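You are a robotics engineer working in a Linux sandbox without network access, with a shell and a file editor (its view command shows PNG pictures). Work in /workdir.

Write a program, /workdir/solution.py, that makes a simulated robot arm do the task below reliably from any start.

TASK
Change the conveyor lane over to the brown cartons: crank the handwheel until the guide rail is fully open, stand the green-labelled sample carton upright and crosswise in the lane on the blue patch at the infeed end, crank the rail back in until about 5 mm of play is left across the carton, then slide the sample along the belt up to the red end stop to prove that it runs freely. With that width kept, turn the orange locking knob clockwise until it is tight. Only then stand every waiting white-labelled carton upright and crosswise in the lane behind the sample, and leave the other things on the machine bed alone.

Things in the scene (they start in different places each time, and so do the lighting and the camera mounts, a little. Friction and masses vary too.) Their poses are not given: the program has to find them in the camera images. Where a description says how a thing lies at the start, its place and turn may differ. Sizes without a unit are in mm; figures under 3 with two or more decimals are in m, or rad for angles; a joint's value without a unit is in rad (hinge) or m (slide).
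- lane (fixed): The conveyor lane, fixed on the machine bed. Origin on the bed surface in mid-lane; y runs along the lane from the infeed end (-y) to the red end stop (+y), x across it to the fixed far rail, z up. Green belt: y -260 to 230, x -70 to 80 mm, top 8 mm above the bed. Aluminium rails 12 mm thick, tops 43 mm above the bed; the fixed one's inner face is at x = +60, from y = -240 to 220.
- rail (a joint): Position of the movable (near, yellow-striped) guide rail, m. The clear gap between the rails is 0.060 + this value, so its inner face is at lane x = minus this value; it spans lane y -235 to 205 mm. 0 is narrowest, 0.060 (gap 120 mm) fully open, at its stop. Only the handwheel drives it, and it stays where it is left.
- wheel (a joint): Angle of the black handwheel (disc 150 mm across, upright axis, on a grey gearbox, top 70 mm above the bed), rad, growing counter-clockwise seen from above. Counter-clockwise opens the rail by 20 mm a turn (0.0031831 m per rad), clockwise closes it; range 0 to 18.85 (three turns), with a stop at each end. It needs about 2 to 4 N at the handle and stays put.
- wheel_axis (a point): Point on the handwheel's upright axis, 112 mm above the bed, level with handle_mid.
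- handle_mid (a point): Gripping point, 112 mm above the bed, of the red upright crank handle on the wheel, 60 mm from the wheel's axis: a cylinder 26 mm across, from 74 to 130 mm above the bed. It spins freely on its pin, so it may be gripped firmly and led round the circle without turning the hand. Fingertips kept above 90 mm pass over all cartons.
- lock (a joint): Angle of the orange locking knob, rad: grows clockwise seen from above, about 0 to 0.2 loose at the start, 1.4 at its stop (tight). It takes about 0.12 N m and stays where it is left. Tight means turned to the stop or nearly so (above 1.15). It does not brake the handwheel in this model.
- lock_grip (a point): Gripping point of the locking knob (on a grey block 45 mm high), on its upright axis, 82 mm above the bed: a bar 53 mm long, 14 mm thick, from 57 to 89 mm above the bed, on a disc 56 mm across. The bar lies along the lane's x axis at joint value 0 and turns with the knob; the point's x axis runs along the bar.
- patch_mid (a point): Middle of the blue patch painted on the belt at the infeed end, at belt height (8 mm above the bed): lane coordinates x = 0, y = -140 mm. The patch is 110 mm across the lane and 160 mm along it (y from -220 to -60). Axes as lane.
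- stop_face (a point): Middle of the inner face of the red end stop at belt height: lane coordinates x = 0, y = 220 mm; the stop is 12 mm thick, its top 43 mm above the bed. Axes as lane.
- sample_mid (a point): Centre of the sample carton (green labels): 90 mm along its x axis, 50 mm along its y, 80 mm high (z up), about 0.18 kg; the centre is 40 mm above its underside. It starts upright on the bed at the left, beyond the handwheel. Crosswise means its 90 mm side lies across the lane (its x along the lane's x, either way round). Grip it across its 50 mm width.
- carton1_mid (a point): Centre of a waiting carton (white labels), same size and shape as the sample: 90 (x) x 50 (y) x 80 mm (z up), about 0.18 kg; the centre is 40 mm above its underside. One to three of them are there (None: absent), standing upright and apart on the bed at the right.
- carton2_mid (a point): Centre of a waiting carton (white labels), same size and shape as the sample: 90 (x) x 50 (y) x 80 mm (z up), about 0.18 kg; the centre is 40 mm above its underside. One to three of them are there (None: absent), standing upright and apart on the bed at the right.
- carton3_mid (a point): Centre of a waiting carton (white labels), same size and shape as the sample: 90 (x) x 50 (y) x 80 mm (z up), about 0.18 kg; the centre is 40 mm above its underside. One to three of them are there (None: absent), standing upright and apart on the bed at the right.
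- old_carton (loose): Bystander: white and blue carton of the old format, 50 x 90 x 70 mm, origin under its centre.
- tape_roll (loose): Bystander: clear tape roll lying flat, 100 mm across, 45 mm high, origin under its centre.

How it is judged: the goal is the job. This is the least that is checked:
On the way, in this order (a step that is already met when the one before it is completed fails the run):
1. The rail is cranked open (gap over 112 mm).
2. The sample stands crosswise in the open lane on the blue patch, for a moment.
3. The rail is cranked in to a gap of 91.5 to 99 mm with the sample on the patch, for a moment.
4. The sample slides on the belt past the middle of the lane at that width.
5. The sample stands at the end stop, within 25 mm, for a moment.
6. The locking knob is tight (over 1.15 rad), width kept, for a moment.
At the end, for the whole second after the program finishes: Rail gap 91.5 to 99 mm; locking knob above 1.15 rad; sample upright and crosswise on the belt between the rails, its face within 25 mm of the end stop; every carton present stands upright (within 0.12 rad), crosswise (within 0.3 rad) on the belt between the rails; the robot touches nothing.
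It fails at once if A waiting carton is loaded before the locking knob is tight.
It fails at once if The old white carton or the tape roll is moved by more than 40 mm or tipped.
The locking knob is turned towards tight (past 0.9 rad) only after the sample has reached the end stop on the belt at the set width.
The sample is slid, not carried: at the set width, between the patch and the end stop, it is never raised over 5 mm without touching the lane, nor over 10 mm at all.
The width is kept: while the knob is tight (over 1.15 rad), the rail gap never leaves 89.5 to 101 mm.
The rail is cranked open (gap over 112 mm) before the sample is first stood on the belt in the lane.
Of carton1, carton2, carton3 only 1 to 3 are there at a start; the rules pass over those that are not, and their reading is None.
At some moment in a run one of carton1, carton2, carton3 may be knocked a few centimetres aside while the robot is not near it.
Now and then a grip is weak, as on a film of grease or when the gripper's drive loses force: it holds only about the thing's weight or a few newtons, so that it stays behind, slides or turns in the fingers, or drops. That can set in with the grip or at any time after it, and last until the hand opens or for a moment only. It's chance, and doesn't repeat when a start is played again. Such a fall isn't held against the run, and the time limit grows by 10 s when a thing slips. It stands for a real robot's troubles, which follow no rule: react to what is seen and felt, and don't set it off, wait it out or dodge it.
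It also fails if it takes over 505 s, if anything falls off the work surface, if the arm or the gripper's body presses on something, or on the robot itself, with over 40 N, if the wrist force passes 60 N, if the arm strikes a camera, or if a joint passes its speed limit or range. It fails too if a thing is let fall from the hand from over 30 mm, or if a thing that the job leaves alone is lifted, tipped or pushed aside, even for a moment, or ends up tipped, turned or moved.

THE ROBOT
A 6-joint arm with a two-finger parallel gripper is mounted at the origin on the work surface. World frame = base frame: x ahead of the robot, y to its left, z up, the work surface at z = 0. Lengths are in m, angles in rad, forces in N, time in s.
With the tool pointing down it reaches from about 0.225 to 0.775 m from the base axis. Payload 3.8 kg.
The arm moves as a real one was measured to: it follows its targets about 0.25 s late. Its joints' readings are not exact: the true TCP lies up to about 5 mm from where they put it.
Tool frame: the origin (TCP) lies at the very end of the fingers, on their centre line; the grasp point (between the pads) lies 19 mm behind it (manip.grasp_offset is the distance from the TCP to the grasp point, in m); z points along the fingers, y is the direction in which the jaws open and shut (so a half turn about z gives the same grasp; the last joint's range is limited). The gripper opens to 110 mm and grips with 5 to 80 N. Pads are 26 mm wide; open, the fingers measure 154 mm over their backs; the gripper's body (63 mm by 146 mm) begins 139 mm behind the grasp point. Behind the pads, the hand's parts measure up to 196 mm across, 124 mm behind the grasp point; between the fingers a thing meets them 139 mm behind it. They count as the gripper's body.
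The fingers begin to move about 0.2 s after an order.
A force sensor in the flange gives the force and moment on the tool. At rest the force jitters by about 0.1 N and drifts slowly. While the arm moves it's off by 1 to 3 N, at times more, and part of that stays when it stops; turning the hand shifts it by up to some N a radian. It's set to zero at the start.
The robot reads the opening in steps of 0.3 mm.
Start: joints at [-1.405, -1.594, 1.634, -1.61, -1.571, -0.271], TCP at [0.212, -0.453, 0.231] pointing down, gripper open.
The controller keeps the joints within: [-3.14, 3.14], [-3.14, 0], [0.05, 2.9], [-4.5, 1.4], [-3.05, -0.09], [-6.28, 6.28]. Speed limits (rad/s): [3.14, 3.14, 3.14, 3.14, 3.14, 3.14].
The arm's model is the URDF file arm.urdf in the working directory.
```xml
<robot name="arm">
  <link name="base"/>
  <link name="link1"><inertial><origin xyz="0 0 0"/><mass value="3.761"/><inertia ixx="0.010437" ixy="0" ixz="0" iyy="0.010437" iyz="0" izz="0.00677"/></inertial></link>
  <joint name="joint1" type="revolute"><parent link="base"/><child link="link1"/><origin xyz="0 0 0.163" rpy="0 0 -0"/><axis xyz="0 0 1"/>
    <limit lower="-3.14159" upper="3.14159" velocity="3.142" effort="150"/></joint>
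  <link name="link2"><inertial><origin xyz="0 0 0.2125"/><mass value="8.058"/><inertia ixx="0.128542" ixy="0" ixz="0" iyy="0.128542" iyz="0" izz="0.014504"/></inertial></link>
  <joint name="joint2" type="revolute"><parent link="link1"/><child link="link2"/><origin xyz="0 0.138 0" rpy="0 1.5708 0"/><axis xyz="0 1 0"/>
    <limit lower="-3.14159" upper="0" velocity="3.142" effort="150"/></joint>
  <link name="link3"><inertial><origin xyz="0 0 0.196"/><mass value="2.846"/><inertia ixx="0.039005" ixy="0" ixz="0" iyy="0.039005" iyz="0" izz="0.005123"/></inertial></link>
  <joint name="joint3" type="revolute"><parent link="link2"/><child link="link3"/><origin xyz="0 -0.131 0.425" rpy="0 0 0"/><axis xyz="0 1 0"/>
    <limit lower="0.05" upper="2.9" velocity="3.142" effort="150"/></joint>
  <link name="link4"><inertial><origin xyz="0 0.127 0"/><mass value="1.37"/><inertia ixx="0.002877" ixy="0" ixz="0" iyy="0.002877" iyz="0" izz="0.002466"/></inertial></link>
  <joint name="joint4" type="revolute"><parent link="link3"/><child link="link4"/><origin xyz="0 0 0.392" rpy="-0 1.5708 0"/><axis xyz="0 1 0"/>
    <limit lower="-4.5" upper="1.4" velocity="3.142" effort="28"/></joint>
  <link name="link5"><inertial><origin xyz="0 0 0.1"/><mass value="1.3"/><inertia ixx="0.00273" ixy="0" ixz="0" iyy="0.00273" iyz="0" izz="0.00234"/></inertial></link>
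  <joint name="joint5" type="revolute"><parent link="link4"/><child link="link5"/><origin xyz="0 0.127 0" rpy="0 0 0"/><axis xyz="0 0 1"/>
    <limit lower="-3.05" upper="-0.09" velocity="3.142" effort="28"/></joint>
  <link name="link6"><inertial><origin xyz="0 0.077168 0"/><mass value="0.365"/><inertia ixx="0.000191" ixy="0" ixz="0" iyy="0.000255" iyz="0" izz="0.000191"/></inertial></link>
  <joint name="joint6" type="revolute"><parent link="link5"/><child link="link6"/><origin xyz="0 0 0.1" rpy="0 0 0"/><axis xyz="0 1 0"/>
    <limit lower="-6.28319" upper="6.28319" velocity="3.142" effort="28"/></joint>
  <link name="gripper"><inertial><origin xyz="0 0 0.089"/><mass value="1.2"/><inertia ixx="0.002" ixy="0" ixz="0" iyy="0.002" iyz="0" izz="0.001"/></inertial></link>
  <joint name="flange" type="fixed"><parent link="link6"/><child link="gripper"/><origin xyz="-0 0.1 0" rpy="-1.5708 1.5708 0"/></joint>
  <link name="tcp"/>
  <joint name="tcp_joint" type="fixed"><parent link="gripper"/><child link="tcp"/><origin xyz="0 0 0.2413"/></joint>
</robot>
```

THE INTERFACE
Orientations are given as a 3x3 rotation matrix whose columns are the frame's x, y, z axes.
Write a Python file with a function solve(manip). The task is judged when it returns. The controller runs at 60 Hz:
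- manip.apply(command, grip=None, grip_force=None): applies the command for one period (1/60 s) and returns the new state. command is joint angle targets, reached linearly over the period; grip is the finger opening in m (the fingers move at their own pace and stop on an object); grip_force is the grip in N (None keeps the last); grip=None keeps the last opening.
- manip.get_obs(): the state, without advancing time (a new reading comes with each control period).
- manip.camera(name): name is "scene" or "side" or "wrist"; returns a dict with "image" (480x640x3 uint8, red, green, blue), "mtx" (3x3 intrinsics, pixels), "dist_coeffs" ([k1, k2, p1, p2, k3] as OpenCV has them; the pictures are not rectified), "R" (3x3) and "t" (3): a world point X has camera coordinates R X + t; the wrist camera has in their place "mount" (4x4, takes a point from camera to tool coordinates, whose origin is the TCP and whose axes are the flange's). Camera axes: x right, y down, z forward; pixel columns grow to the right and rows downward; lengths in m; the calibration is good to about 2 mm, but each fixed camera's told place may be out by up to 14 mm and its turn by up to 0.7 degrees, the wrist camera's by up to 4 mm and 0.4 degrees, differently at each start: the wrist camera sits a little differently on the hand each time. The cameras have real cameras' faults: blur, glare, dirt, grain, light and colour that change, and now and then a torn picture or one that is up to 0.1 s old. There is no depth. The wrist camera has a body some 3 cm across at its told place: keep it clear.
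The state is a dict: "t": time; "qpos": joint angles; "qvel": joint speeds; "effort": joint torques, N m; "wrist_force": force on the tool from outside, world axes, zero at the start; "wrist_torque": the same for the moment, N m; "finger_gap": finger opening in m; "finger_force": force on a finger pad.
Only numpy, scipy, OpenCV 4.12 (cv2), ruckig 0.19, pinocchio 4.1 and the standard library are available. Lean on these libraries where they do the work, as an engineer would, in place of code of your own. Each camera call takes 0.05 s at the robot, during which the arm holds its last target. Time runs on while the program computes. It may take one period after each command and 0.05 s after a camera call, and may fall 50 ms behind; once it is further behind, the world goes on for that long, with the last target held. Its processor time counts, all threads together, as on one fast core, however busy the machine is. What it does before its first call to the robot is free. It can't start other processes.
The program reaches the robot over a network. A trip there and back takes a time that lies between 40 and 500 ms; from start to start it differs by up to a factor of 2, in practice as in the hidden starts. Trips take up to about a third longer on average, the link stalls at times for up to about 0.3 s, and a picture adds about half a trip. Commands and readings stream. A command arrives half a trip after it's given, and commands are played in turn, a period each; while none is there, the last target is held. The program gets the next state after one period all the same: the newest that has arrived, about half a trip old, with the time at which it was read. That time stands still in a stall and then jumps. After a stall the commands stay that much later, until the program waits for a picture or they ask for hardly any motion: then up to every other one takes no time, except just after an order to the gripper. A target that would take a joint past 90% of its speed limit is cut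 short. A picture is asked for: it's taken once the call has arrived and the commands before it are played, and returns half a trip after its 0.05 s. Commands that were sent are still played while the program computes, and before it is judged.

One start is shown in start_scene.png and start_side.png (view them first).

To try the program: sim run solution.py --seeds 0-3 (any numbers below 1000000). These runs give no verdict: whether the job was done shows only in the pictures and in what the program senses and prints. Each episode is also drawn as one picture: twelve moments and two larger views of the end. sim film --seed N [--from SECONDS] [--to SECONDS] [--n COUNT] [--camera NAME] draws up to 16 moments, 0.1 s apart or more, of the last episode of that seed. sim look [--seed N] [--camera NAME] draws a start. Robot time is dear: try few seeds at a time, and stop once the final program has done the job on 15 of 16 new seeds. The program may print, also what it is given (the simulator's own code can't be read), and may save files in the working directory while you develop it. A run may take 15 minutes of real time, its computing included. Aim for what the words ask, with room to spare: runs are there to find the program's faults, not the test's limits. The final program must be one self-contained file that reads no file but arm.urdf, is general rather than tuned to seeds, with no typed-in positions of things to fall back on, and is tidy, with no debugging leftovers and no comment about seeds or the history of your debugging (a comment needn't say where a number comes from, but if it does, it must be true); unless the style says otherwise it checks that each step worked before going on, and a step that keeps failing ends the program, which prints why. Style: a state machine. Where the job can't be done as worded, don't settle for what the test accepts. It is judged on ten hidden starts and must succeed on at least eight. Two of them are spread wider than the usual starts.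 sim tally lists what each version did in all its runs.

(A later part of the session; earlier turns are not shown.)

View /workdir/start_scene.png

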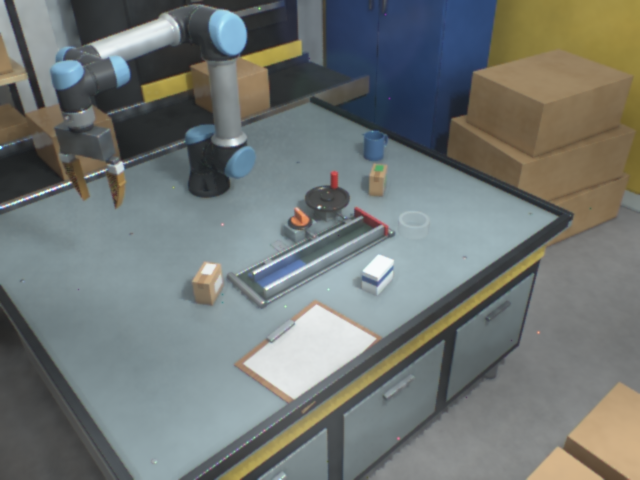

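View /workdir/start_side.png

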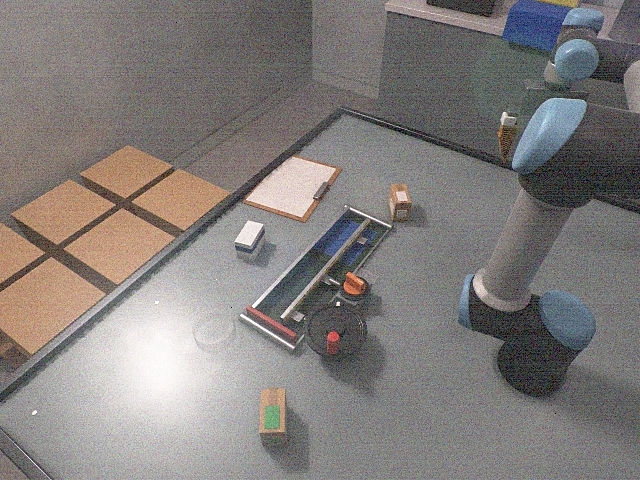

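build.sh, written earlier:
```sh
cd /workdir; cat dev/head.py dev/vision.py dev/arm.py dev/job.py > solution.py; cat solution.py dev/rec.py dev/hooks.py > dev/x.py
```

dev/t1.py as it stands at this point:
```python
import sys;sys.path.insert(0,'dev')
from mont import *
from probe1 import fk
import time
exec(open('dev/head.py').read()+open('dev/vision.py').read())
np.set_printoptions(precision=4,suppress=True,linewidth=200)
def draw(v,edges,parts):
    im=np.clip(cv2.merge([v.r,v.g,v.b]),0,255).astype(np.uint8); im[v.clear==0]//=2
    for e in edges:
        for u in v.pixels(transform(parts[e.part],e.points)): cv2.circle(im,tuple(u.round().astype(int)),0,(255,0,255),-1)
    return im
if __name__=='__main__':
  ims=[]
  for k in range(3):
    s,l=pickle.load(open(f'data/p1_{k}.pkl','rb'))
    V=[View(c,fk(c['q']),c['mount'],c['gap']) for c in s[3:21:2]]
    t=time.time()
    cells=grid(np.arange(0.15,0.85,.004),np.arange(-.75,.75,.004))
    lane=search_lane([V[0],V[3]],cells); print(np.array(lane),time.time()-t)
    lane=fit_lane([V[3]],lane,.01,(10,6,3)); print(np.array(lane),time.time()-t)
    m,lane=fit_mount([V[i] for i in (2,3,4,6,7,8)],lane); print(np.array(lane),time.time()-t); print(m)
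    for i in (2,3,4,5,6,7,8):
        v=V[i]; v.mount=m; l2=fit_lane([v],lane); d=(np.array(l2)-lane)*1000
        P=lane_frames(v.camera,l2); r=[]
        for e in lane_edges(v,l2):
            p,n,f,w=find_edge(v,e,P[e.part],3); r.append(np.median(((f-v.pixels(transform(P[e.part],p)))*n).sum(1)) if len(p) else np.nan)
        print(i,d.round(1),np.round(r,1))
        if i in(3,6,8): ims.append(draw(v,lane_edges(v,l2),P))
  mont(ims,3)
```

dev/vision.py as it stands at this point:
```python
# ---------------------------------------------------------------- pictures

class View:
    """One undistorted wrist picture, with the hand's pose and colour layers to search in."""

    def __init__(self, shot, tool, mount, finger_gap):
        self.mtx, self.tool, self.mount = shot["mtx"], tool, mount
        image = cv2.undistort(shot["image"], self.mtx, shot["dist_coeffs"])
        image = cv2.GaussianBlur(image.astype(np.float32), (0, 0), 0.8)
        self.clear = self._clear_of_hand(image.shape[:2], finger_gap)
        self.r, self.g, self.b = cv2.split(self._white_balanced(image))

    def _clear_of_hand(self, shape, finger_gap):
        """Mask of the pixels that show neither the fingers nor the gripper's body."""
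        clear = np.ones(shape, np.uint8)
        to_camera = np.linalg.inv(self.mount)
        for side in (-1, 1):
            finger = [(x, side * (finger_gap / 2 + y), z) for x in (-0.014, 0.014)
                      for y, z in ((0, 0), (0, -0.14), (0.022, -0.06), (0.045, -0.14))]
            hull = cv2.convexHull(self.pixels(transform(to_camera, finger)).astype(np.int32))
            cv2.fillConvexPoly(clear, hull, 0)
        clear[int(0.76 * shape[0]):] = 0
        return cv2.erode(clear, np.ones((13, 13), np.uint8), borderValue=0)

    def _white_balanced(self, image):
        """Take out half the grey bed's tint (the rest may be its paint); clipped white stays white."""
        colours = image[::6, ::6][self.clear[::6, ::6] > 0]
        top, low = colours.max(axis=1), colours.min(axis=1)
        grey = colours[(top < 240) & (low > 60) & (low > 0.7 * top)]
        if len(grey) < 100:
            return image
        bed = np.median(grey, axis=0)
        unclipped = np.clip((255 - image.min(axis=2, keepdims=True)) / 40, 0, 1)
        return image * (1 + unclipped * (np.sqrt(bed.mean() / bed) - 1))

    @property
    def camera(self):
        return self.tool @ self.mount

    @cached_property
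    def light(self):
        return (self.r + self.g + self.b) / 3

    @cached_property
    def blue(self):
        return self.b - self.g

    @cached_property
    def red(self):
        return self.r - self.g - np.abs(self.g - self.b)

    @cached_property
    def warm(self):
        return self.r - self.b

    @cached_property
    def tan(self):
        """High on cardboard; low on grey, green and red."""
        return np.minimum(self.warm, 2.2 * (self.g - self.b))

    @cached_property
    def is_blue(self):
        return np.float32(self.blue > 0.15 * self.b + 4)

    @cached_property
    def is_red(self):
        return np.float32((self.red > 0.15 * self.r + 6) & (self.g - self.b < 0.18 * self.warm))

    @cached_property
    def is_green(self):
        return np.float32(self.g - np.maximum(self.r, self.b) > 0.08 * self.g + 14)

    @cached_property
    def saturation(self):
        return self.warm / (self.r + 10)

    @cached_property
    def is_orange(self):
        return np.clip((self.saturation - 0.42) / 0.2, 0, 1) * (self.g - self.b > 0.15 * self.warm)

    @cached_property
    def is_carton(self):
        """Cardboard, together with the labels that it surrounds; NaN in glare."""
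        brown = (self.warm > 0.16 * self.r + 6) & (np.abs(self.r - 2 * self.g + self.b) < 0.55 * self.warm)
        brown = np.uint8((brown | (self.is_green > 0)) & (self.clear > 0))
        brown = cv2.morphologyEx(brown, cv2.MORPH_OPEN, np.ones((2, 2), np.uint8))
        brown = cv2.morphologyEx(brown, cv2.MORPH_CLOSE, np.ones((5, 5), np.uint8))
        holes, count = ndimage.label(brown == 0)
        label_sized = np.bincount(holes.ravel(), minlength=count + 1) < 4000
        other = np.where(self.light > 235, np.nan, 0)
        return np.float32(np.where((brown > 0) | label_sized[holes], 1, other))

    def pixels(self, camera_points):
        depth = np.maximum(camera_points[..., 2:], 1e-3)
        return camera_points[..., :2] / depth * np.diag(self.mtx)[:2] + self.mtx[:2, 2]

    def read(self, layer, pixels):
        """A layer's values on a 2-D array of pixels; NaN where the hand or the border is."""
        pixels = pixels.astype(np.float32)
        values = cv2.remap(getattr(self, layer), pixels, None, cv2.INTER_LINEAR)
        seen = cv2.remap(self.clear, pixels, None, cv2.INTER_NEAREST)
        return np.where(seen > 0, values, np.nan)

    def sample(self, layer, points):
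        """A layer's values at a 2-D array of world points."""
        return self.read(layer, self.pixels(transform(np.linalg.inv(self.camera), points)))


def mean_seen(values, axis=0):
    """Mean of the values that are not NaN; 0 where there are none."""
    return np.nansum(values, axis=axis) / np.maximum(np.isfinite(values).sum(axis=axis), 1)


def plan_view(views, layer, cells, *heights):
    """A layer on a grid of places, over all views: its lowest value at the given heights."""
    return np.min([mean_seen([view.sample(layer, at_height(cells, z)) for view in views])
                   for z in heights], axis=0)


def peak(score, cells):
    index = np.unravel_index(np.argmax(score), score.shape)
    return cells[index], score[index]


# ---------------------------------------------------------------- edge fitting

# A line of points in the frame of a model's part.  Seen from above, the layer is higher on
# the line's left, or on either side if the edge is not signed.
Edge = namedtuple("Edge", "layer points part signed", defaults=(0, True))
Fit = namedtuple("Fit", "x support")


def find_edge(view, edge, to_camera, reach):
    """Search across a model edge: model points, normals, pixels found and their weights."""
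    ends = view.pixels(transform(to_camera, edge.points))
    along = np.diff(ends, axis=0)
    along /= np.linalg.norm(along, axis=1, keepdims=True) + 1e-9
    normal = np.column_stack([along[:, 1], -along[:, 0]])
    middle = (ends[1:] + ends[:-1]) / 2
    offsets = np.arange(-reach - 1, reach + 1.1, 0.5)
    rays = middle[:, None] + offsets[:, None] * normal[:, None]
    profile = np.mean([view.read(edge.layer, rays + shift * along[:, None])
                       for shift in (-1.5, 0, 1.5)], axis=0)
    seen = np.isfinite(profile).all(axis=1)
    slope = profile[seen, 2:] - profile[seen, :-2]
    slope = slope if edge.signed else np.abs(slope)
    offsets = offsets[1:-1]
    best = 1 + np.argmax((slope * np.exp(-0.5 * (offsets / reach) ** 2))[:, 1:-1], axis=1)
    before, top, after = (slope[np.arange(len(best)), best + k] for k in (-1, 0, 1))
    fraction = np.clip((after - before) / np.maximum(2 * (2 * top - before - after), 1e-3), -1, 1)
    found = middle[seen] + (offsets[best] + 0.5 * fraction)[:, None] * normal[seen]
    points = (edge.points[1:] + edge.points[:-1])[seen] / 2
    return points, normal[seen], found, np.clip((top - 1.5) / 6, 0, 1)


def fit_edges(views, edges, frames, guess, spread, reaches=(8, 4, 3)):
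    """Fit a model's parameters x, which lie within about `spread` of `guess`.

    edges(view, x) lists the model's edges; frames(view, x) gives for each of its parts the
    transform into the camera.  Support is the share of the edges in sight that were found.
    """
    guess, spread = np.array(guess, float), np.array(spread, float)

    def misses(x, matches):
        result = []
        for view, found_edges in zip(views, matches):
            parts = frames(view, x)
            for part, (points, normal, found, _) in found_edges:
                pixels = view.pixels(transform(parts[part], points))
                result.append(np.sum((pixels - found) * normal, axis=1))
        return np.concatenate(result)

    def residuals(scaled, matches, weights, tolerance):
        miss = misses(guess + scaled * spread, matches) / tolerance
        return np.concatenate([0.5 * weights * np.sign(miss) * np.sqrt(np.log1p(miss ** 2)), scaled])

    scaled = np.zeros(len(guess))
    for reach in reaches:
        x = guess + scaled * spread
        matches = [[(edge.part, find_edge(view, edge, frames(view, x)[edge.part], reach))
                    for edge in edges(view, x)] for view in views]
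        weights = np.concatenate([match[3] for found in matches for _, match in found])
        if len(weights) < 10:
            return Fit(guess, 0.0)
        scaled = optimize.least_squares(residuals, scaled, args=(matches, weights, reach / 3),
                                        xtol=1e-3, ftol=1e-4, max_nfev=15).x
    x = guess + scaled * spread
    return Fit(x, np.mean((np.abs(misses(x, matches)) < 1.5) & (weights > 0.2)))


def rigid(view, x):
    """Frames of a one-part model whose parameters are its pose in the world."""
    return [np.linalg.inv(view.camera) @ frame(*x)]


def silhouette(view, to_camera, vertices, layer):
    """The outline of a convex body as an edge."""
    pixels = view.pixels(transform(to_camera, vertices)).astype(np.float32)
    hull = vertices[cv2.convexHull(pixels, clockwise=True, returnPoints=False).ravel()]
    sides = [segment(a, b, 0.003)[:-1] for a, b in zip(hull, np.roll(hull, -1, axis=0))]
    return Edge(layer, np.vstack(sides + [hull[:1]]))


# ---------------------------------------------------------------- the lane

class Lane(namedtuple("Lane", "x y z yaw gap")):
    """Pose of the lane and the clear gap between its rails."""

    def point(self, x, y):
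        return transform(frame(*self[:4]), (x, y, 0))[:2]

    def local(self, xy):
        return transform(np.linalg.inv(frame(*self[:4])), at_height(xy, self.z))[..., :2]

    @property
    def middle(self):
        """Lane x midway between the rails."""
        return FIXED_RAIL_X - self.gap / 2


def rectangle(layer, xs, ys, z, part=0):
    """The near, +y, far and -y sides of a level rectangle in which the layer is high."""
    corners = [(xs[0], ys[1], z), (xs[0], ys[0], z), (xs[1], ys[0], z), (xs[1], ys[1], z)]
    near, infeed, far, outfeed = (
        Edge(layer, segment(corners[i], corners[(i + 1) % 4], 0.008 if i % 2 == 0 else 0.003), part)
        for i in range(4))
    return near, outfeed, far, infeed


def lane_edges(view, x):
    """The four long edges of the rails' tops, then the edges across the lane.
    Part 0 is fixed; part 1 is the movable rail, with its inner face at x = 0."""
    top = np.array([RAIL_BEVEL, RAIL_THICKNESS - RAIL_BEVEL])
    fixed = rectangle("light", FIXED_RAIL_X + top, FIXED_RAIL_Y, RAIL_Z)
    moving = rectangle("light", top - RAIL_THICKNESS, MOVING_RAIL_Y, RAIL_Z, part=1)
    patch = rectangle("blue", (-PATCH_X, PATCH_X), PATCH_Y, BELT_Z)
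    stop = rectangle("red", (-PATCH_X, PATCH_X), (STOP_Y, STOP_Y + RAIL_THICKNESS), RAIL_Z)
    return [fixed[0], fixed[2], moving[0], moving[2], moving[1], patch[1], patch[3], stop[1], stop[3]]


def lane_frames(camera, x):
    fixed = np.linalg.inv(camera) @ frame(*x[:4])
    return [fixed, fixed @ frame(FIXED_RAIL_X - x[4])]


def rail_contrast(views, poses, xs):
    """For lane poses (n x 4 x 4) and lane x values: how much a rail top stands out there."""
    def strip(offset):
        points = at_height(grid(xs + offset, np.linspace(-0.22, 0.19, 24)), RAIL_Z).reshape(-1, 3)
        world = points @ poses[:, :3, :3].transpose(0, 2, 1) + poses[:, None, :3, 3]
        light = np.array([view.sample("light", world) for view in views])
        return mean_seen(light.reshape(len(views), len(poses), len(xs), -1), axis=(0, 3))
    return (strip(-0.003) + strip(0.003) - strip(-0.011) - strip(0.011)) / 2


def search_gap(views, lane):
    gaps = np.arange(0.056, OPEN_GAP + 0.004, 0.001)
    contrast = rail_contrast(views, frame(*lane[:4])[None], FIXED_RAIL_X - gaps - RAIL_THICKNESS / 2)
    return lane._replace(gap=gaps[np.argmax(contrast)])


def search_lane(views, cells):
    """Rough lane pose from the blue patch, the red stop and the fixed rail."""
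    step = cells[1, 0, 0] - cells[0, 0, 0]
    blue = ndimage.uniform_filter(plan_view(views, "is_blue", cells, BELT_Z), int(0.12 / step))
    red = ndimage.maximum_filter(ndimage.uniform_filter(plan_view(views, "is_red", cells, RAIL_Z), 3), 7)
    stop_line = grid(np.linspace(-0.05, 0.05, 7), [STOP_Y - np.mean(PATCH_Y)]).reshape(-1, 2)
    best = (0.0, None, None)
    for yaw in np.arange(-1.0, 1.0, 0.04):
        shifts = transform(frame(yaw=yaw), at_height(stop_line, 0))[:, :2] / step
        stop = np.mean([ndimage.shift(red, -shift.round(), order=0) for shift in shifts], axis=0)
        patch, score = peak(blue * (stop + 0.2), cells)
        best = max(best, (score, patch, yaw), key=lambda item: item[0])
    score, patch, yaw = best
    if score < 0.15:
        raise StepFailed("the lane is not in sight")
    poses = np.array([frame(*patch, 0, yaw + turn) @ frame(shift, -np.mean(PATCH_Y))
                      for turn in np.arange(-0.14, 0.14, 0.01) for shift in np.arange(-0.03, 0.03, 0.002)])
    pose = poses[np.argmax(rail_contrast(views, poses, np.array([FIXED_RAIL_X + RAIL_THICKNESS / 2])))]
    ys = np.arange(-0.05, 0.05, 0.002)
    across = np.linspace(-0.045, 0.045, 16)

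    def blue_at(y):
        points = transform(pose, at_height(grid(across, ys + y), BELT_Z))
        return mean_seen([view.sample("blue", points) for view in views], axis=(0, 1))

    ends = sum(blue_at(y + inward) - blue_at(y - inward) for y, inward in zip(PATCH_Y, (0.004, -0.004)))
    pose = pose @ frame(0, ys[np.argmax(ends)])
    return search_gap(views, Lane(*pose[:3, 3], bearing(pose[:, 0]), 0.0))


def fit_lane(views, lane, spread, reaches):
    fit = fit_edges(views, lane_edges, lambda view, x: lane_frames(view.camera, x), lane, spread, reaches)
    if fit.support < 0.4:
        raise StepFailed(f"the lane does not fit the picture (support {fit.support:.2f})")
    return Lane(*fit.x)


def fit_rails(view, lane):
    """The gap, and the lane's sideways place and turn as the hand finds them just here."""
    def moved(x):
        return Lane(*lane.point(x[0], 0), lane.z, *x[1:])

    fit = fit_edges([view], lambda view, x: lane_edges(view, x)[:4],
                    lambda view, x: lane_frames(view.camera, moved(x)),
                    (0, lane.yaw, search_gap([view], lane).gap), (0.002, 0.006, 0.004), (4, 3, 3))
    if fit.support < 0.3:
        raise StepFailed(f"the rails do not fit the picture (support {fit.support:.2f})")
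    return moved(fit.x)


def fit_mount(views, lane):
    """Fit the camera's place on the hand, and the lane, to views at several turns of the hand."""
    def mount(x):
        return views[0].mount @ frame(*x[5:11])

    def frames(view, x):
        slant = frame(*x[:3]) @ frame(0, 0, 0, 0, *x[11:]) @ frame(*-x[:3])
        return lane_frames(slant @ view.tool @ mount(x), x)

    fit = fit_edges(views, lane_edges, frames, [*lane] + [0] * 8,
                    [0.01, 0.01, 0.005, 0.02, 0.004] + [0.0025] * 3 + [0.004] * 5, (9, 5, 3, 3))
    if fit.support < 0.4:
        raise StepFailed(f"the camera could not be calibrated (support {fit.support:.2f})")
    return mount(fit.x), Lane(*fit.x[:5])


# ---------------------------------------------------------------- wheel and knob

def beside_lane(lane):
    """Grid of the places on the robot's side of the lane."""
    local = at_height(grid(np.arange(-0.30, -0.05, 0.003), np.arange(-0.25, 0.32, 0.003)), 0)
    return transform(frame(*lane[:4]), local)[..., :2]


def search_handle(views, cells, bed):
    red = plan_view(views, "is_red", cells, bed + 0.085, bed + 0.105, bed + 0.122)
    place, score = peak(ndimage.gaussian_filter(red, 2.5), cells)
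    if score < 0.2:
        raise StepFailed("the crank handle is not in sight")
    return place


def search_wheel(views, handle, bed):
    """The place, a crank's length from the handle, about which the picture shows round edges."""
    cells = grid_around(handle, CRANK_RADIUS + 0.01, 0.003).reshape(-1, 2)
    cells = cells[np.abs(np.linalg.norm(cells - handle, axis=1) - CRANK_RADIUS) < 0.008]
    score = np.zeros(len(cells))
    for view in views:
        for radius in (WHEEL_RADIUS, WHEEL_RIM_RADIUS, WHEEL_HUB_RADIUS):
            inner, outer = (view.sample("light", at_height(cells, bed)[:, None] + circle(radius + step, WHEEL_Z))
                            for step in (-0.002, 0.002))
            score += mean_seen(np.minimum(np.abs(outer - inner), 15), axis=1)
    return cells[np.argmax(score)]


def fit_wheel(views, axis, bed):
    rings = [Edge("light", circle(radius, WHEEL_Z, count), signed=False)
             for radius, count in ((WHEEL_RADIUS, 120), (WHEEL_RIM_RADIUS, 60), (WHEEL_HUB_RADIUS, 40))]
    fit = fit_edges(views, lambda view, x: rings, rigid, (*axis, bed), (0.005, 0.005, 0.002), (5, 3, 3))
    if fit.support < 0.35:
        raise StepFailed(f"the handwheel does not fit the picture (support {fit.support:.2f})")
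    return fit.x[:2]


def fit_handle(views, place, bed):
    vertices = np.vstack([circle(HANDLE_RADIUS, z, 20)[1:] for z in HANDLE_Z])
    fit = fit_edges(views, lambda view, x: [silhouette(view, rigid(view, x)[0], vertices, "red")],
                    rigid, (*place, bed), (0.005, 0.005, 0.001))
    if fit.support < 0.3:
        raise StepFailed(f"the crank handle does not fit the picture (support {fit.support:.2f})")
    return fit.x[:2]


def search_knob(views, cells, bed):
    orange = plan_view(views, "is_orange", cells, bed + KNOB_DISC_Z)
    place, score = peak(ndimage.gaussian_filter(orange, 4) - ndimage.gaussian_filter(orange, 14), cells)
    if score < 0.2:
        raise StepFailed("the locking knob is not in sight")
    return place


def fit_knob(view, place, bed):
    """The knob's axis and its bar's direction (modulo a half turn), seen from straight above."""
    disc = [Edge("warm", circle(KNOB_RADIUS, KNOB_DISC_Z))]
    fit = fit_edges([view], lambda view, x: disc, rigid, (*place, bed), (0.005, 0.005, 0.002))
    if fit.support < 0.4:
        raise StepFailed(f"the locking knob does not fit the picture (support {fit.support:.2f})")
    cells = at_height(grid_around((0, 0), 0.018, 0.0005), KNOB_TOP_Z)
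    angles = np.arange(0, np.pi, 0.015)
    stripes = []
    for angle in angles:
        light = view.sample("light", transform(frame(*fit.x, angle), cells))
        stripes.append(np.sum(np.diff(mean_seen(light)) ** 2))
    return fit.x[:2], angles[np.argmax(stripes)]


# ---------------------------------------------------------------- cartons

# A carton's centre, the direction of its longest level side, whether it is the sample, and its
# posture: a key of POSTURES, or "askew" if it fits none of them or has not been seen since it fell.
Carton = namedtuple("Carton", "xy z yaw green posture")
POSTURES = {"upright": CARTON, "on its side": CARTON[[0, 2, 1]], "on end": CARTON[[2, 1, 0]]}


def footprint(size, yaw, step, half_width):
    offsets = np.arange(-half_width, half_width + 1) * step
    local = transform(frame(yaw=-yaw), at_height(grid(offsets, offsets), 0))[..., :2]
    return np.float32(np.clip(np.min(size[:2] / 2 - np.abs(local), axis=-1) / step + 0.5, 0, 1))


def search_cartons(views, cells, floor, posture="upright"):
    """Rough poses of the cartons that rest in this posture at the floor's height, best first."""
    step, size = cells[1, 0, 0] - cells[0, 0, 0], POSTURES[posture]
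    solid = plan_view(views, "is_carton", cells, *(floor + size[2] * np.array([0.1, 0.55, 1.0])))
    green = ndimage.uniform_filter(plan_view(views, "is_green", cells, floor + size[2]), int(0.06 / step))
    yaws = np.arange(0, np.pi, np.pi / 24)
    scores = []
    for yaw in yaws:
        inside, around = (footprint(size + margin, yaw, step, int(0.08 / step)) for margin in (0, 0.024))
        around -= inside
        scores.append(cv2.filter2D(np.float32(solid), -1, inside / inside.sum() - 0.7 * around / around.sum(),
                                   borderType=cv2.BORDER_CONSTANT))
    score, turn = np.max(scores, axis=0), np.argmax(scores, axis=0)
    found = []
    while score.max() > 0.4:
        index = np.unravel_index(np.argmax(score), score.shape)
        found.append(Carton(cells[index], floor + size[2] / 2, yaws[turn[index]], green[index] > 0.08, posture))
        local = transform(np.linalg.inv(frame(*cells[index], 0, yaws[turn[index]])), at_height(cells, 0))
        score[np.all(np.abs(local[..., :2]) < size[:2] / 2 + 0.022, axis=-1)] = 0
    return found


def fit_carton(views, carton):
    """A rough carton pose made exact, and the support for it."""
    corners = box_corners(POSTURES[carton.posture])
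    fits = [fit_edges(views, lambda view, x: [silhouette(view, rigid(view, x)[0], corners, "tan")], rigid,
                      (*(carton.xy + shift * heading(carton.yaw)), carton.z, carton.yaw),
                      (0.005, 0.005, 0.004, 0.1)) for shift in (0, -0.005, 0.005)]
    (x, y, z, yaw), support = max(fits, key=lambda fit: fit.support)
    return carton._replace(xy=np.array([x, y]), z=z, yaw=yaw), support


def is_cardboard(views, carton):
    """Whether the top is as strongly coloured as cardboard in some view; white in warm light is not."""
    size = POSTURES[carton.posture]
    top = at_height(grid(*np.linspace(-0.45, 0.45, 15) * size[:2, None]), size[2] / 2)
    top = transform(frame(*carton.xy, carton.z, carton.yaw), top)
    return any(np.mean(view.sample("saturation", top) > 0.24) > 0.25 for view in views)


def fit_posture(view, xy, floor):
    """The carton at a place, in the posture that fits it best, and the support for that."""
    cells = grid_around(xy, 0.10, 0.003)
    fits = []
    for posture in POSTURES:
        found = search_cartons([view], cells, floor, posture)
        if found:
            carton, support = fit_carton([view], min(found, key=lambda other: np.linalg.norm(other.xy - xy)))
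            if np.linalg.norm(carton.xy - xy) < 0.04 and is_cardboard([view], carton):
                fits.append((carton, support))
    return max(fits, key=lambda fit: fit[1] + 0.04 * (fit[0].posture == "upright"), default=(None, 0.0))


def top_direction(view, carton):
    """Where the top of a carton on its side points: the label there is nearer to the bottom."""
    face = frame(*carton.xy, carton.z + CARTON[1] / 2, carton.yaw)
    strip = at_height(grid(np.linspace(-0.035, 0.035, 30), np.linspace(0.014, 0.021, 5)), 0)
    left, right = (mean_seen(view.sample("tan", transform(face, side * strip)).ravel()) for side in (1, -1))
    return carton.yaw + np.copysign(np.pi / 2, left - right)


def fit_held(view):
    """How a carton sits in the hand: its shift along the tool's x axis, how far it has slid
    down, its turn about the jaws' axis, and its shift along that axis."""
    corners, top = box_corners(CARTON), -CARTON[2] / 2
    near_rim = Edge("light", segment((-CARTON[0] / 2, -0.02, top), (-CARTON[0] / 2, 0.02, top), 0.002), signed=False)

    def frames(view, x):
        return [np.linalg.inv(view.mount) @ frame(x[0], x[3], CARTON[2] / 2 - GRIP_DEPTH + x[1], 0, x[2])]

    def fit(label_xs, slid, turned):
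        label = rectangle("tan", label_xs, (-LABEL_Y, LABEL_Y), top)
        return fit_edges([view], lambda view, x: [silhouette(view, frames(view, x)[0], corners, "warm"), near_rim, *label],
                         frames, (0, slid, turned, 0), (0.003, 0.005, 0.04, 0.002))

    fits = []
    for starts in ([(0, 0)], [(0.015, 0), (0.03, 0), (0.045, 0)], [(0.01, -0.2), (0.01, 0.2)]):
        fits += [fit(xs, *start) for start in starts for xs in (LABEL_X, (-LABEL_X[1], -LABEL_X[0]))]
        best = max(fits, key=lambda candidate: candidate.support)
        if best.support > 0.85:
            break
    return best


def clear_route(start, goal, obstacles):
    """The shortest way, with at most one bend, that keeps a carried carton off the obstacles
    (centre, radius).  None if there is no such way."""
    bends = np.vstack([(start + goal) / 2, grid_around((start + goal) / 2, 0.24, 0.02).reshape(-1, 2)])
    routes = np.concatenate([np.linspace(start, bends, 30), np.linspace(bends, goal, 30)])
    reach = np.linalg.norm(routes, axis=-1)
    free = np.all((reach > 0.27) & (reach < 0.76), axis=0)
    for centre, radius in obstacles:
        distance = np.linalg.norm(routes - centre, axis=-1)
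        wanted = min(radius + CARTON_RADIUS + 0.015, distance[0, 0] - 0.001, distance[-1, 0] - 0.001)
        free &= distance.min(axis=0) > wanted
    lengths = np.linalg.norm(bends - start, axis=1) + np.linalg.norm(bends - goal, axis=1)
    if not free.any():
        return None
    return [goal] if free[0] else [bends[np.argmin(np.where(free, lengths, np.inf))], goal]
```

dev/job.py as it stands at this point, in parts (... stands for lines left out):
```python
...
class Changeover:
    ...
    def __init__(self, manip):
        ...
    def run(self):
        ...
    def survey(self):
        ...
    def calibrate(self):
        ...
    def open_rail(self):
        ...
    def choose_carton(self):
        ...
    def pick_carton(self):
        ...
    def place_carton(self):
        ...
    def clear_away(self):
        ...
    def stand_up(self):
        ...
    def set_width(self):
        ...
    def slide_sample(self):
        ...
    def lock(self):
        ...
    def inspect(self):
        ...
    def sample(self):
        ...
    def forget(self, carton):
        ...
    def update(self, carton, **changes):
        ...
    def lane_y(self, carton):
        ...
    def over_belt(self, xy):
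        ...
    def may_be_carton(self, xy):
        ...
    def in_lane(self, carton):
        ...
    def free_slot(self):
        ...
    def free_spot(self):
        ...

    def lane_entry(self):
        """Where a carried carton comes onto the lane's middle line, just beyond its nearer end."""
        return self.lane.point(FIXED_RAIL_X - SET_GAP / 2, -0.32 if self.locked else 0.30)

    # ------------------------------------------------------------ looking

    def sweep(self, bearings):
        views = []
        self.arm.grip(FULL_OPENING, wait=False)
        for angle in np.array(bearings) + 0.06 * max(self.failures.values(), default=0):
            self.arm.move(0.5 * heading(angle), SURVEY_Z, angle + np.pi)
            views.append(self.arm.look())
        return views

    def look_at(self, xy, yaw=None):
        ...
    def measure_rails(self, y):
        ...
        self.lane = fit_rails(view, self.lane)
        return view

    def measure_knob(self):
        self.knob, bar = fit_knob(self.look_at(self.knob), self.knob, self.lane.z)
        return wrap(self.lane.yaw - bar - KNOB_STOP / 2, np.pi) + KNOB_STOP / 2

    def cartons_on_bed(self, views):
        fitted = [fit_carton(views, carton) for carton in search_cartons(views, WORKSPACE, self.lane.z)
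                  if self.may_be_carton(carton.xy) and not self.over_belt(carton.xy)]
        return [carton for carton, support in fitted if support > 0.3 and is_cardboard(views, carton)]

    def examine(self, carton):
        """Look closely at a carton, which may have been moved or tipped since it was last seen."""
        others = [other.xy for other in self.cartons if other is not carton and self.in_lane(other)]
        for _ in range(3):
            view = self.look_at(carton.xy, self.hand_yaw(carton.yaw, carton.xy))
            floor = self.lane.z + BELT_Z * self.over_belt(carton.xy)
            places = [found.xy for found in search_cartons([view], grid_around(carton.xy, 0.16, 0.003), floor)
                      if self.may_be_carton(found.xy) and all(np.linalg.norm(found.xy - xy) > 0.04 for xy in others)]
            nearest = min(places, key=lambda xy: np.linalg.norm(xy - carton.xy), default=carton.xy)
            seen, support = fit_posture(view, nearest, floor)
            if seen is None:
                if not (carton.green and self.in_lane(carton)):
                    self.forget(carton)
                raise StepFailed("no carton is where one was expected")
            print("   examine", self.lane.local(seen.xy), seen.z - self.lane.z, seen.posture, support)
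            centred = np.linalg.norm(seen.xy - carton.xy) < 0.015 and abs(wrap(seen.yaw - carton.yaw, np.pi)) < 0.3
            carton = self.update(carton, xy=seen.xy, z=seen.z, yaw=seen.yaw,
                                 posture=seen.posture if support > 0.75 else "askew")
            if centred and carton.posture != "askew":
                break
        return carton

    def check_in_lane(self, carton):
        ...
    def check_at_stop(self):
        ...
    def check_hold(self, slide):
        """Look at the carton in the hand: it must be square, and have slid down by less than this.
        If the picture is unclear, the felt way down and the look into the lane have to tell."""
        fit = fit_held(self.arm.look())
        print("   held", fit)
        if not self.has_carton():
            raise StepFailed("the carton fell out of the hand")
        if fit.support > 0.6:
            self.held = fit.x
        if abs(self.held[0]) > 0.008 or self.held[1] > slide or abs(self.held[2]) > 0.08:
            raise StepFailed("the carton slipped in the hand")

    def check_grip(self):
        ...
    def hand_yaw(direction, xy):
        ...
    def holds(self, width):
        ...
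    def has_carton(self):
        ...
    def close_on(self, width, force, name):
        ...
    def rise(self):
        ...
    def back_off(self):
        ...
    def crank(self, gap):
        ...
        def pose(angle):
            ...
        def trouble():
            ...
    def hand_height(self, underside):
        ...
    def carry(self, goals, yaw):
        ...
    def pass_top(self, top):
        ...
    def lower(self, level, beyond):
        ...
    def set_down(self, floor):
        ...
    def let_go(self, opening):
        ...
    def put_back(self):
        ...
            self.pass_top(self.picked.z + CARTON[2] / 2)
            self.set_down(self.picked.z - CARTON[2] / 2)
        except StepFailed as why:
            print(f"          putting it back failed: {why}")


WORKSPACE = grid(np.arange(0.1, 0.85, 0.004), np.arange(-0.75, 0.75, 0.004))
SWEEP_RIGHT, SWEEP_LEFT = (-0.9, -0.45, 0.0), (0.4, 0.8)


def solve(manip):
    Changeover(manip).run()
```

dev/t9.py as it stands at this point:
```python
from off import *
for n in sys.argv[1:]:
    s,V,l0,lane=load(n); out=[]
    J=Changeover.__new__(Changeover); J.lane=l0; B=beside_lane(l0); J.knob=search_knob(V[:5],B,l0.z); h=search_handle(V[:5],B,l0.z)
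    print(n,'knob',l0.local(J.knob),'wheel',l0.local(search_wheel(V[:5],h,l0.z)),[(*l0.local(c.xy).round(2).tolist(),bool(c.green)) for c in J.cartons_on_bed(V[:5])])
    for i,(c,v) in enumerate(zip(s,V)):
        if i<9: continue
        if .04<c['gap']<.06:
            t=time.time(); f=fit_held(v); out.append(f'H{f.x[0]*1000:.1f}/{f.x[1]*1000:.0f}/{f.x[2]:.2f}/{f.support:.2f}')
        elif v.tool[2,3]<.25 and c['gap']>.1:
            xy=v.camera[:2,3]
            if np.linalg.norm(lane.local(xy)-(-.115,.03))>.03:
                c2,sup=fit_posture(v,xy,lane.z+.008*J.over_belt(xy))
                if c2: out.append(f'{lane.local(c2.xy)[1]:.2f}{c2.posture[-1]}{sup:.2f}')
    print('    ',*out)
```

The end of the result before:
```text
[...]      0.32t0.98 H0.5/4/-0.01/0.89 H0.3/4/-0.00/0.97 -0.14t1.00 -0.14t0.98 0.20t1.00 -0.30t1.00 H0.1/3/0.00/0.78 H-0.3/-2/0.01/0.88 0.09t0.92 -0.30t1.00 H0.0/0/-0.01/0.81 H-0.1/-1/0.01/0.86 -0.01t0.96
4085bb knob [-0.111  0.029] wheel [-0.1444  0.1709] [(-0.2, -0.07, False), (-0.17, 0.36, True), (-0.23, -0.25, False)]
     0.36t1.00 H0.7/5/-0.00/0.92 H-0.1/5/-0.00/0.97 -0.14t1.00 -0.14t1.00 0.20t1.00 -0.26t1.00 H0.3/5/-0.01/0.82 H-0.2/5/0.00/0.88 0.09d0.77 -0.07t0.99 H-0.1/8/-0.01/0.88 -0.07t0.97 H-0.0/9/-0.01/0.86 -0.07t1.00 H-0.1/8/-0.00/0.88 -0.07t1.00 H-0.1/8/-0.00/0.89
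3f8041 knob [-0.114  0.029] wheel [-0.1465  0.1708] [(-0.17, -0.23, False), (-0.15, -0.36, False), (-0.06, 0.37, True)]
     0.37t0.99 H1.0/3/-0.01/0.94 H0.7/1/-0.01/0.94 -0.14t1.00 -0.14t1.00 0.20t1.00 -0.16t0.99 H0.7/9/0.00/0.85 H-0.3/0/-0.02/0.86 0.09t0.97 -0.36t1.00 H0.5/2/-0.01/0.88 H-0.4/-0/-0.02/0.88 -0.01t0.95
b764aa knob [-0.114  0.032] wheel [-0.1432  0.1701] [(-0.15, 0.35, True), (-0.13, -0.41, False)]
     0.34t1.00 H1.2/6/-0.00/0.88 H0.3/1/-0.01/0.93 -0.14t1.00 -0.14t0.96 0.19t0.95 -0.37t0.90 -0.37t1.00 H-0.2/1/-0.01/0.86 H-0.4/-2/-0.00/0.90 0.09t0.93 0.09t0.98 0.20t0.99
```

```bash
cd /workdir; python3 - <<'E'
def sub(s,a,b):
    assert s.count(a)==1,(s.count(a),a); return s.replace(a,b)
s=open('dev/vision.py').read()
s=sub(s,"ndimage.label(brown == 0)","ndimage.label((brown == 0) & (self.clear > 0))")
a=s.index("def fit_posture"); b=s.index("def top_direction")
s=s[:a]+'''def fit_posture(view, rough, floor):
    """The carton at about this pose, in the posture that fits it best, and the support for that."""
    cells = grid_around(rough.xy, 0.10, 0.003)
    starts = [rough._replace(z=floor + CARTON[2] / 2, posture="upright")]
    starts += [found for posture in POSTURES for found in search_cartons([view], cells, floor, posture)
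               if np.linalg.norm(found.xy - rough.xy) < 0.04]
    fits = [fit for fit in (fit_carton([view], start) for start in starts) if is_cardboard([view], fit[0])]
    return max(fits, key=lambda fit: fit[1] + 0.04 * (fit[0].posture == "upright"), default=(None, 0.0))


'''+s[b:]
a=s.index("    def fit(label_xs"); b=s.index("def clear_route")
s=s[:a]+'''    def fit(label_xs, slid, turned):
        label = rectangle("tan", label_xs, (-LABEL_Y, LABEL_Y), top)

        def edges(view, x):
            return [silhouette(view, frames(view, x)[0], corners, "warm"), near_rim, *label]

        return fit_edges([view], edges, frames, (0, slid, turned, 0), (0.003, 0.005, 0.06 if turned else 0.004, 0.002))

    # A turn is hard to tell from a shift, so it is only believed if it fits much better.
    fits = []
    for starts in ([(0, 0)], [(0.015, 0), (0.03, 0), (0.045, 0)], [(0.01, turn) for turn in (-0.3, -0.1, 0.1, 0.3)]):
        fits += [fit(xs, *start) for start in starts for xs in (LABEL_X, (-LABEL_X[1], -LABEL_X[0]))]
        best = max(fits, key=lambda candidate: candidate.support - 0.2 * (abs(candidate.x[2]) > 0.03))
        if best.support > 0.8:
            break
    return best


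'''+s[b:]
open('dev/vision.py','w').write(s)
j=open('dev/job.py').read()
a=j.index("    def cartons_on_bed"); b=j.index("    def examine")
j=j[:a]+'''    def cartons_on_bed(self, views):
        """The cartons that show in the views together or, clearly, in any one of them."""
        cartons = []
        for group, least_support in [(views, 0.3)] + [([view], 0.65) for view in views]:
            for rough in search_cartons(group, WORKSPACE, self.lane.z):
                if (self.may_be_carton(rough.xy) and not self.over_belt(rough.xy)
                        and all(np.linalg.norm(rough.xy - known.xy) > 0.05 for known in cartons)):
                    carton, support = fit_carton(group, rough)
                    if support > least_support and is_cardboard(group, carton):
                        cartons.append(carton._replace(green=is_sample(views, carton)))
        return cartons

'''+j[b:]
j=sub(j,'''            places = [found.xy for found in search_cartons([view], grid_around(carton.xy, 0.16, 0.003), floor)
                      if self.may_be_carton(found.xy) and all(np.linalg.norm(found.xy - xy) > 0.04 for xy in others)]
            nearest = min(places, key=lambda xy: np.linalg.norm(xy - carton.xy), default=carton.xy)
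            seen, support = fit_posture(view, nearest, floor)
''','''            near = [found for found in search_cartons([view], grid_around(carton.xy, 0.16, 0.003), floor)
                    if self.may_be_carton(found.xy) and all(np.linalg.norm(found.xy - xy) > 0.04 for xy in others)]
            nearest = min(near, key=lambda found: np.linalg.norm(found.xy - carton.xy), default=carton)
            seen, support = max((fit_posture(view, rough, floor) for rough in (nearest, carton)), key=lambda fit: fit[1])
''')
j=sub(j,'''        for angle in np.array(bearings) + 0.06 * max(self.failures.values(), default=0):
            self.arm.move(0.5 * heading(angle), SURVEY_Z, angle + np.pi)
''','''        for radius, angle in np.array(stations) + (0, 0.06 * max(self.failures.values(), default=0)):
            self.arm.move(radius * heading(angle), SURVEY_Z, angle + np.pi)
''').replace("def sweep(self, bearings):",'''def sweep(self, stations):
        """Pictures from high above, at places given as (radius, bearing)."""''')
j=sub(j,"SWEEP_RIGHT, SWEEP_LEFT = (-0.9, -0.45, 0.0), (0.4, 0.8)","SWEEP_RIGHT = ((0.38, -0.95), (0.52, -0.7), (0.36, -0.45), (0.50, -0.1))\nSWEEP_LEFT = ((0.50, 0.35), (0.44, 0.8))")
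j=sub(j,"if fit.support > 0.6:","if fit.support > 0.65:")
open('dev/job.py','w').write(j)
s=open('dev/vision.py').read()
s=sub(s,'''    green = ndimage.uniform_filter(plan_view(views, "is_green", cells, floor + size[2]), int(0.06 / step))\n''','')
s=sub(s,"green[index] > 0.08, posture","False, posture")
a=s.index("def is_cardboard"); b=s.index("def fit_posture")
s=s[:a]+'''def top_of(carton):
    """A grid of points on a carton's upper face."""
    size = POSTURES[carton.posture]
    points = at_height(grid(*np.linspace(-0.45, 0.45, 15) * size[:2, None]), size[2] / 2)
    return transform(frame(*carton.xy, carton.z, carton.yaw), points)


def is_cardboard(views, carton):
    """Whether the top is as strongly coloured as cardboard in some view; white in warm light is not."""
    return any(np.mean(view.sample("saturation", top_of(carton)) > 0.24) > 0.25 for view in views)


def is_sample(views, carton):
    return any(np.mean(view.sample("is_green", top_of(carton)) > 0.5) > 0.15 for view in views)


'''+s[b:]
open('dev/vision.py','w').write(s)
t=open('dev/t9.py').read()
t=t.replace("fit_posture(v,xy,","fit_posture(v,Carton(xy,0,bearing(v.tool[:,0]),False,'upright'),").replace("V[:5]","V[:NS(s)]").replace("i<9","i<NS(s)+4")
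open('dev/t9.py','w').write(t)
o=open('dev/off.py').read()
o=o.replace("def load","NS=lambda s: next(i for i,c in enumerate(s) if fk(c['q'])[2,3]<.3)\ndef load").replace("V[:5]","V[:NS(s)]").replace("V[5:9]","V[NS(s):NS(s)+4]").replace("V[:9]","V[:NS(s)+4]").replace("s[9:]","s[NS(s)+4:]")
open('dev/off.py','w').write(o)
E
sh dev/build.sh; python3 dev/t9.py 491e82 c94ed8 3d79b6 s15 6206a4 787fdb f57431 4085bb 3f8041
```

```text
491e82 knob [-0.114  0.029] wheel [-0.1441  0.172 ] [(-0.3, -0.29, False), (-0.12, -0.45, False), (-0.25, -0.15, False), (-0.22, 0.41, True)]
     0.40t0.96 0.41t1.00 H0.4/0/0.00/0.66 H0.4/0/0.00/0.66 0.41t1.00 H0.3/-1/0.00/0.66 H0.2/-1/0.00/0.67 0.41t1.00 H0.4/1/0.00/0.70 H0.4/1/0.00/0.70
c94ed8 knob [-0.117  0.029] wheel [-0.1452  0.17  ] [(-0.15, 0.4, True), (-0.2, -0.27, False), (-0.04, -0.47, False), (-0.19, -0.4, False)]
     0.40t1.00 H0.6/1/-0.00/0.92 0.19t0.52 0.14e1.00 -0.57e1.00 -0.57e1.00 -0.56t1.00 H0.2/2/-0.00/0.91 H-0.2/-0/-0.00/0.99 -0.14t1.00 -0.14t0.89 0.19t0.99 -0.47t1.00 H0.8/1/-0.00/0.85 -0.30t0.95 H-0.1/-1/-0.00/0.81 H-0.3/-1/-0.00/0.90 0.08t0.98 -0.40t1.00 H0.0/1/0.00/0.88 H-0.5/-1/-0.00/0.88 -0.04t0.93 -0.28t1.00 H-0.3/-2/0.00/0.97 H-0.7/-2/-0.00/0.92 -0.16t0.89 -0.16t0.96 -0.04t0.95 0.08t0.99 0.20t0.98
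3d79b6 knob [-0.114  0.032] wheel [-0.1432  0.1701] [(-0.15, 0.35, True), (-0.13, -0.41, False)]
     0.34t1.00 H1.0/1/0.00/0.93 0.22t0.32 0.32e1.00 -0.34e1.00 -0.34e1.00 -0.35t1.00 H-0.1/-1/-0.00/0.92 H-0.4/-2/-0.00/0.97 -0.14t1.00 -0.14t1.00 0.20t0.96 -0.37t0.90 -0.37t1.00 H-0.2/0/-0.00/0.83 -0.24t0.85 H-0.7/-0/-0.00/0.81 H-0.6/-1/-0.00/0.87 0.08t0.91 0.08t0.99 0.20t0.93
s15 knob [-0.114  0.032] wheel [-0.1419  0.1718] [(-0.14, 0.32, True), (-0.17, -0.2, False), (-0.27, -0.3, False)]
     0.32t1.00 H0.1/22/0.00/0.95 0.32t1.00 H-0.2/3/-0.00/0.99 H-0.4/2/-0.00/0.87 -0.14t1.00 -0.14t0.99 -0.14t1.00 0.19t0.98 -0.23t1.00 H-0.2/1/-0.00/0.97 H-0.4/1/-0.00/0.89 0.09t0.99 -0.31t1.00 H-0.4/3/-0.00/0.89 H-0.6/2/0.00/0.78 -0.00t0.98 -0.00t0.98 0.09t0.98 0.13t0.49 0.20t1.00 -0.00t0.95 0.09t0.97 0.13t0.47 0.20t1.00
6206a4 knob [-0.111  0.032] wheel [-0.1452  0.1691] [(-0.03, -0.34, False), (-0.16, -0.32, False), (-0.25, -0.24, False), (-0.14, 0.32, True)]
     0.32t1.00 H0.2/3/0.00/0.91 H-0.2/1/-0.00/0.98 -0.14t1.00 -0.14t1.00 0.19t1.00 -0.35t0.97 H0.2/1/-0.00/0.96 H-0.6/-2/-0.00/1.00 0.09t1.00 -0.29t0.96 -0.29t0.98 H0.2/3/-0.00/0.77 H-0.5/-0/-0.00/0.97 -0.01t1.00 -0.24t1.00 H0.3/6/-0.01/0.76 H-0.4/2/-0.00/0.89 -0.10t1.00 -0.10t1.00 -0.01t0.99 0.09t1.00 0.20t1.00
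787fdb knob [-0.114  0.032] wheel [-0.1441  0.1694] [(-0.24, -0.13, False), (-0.26, -0.36, False), (-0.16, 0.32, True)]
     0.32t1.00 H0.7/4/-0.00/0.98 H0.4/3/0.00/0.92 -0.14t1.00 -0.14t1.00 0.19t0.99 -0.13t1.00 H0.5/2/-0.00/0.84 H-0.2/0/-0.00/0.86 0.09t0.99 -0.33t0.98 H1.5/1/-0.00/0.86 H0.2/2/-0.00/0.95 -0.01t1.00 -0.00t0.99 0.09t1.00 0.20t1.00
f57431 knob [-0.108  0.035] wheel [-0.1359  0.1743] [(-0.15, 0.32, True), (-0.17, -0.3, False), (-0.04, -0.32, False)]
     0.32t0.98 H0.5/3/-0.00/0.91 H0.3/4/-0.00/0.97 -0.14t1.00 -0.14t0.98 0.20t1.00 -0.30t1.00 H0.1/3/0.00/0.80 H-0.2/0/0.00/0.83 0.09t0.97 -0.30t1.00 H0.2/4/-0.02/0.84 H-0.0/-1/0.00/0.82 -0.01t0.96 -0.17t0.59
4085bb knob [-0.111  0.029] wheel [-0.1444  0.1709] [(-0.23, -0.25, False), (-0.2, -0.07, False), (-0.17, 0.36, True)]
     0.36t1.00 H0.7/5/-0.00/0.92 H-0.1/4/-0.00/0.97 -0.14t1.00 -0.14t1.00 0.20t1.00 -0.26t1.00 H0.4/6/-0.00/0.81 H-0.5/3/0.00/0.84 0.09t0.91 -0.07t0.99 H-0.0/8/-0.00/0.87 -0.07t0.97 H0.1/8/-0.00/0.88 -0.07t1.00 H-0.1/8/-0.00/0.88 -0.07t1.00 H-0.1/8/-0.00/0.89
3f8041 knob [-0.114  0.029] wheel [-0.1465  0.1708] [(-0.15, -0.36, False), (-0.17, -0.23, False), (-0.06, 0.37, True)]
     0.37t0.99 H1.0/3/-0.00/0.94 H0.7/1/-0.00/0.92 -0.14t1.00 -0.14t1.00 0.20t1.00 -0.16t0.99 H0.5/5/0.00/0.82 H-0.0/-1/-0.00/0.87 0.09t0.97 -0.36t1.00 H0.5/2/-0.00/0.87 H-0.2/8/-0.00/0.79 -0.01t0.95 -0.12t0.52 -0.12t0.48 -0.12t0.46 -0.12t0.45 -0.12t0.47 -0.12t0.49
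```

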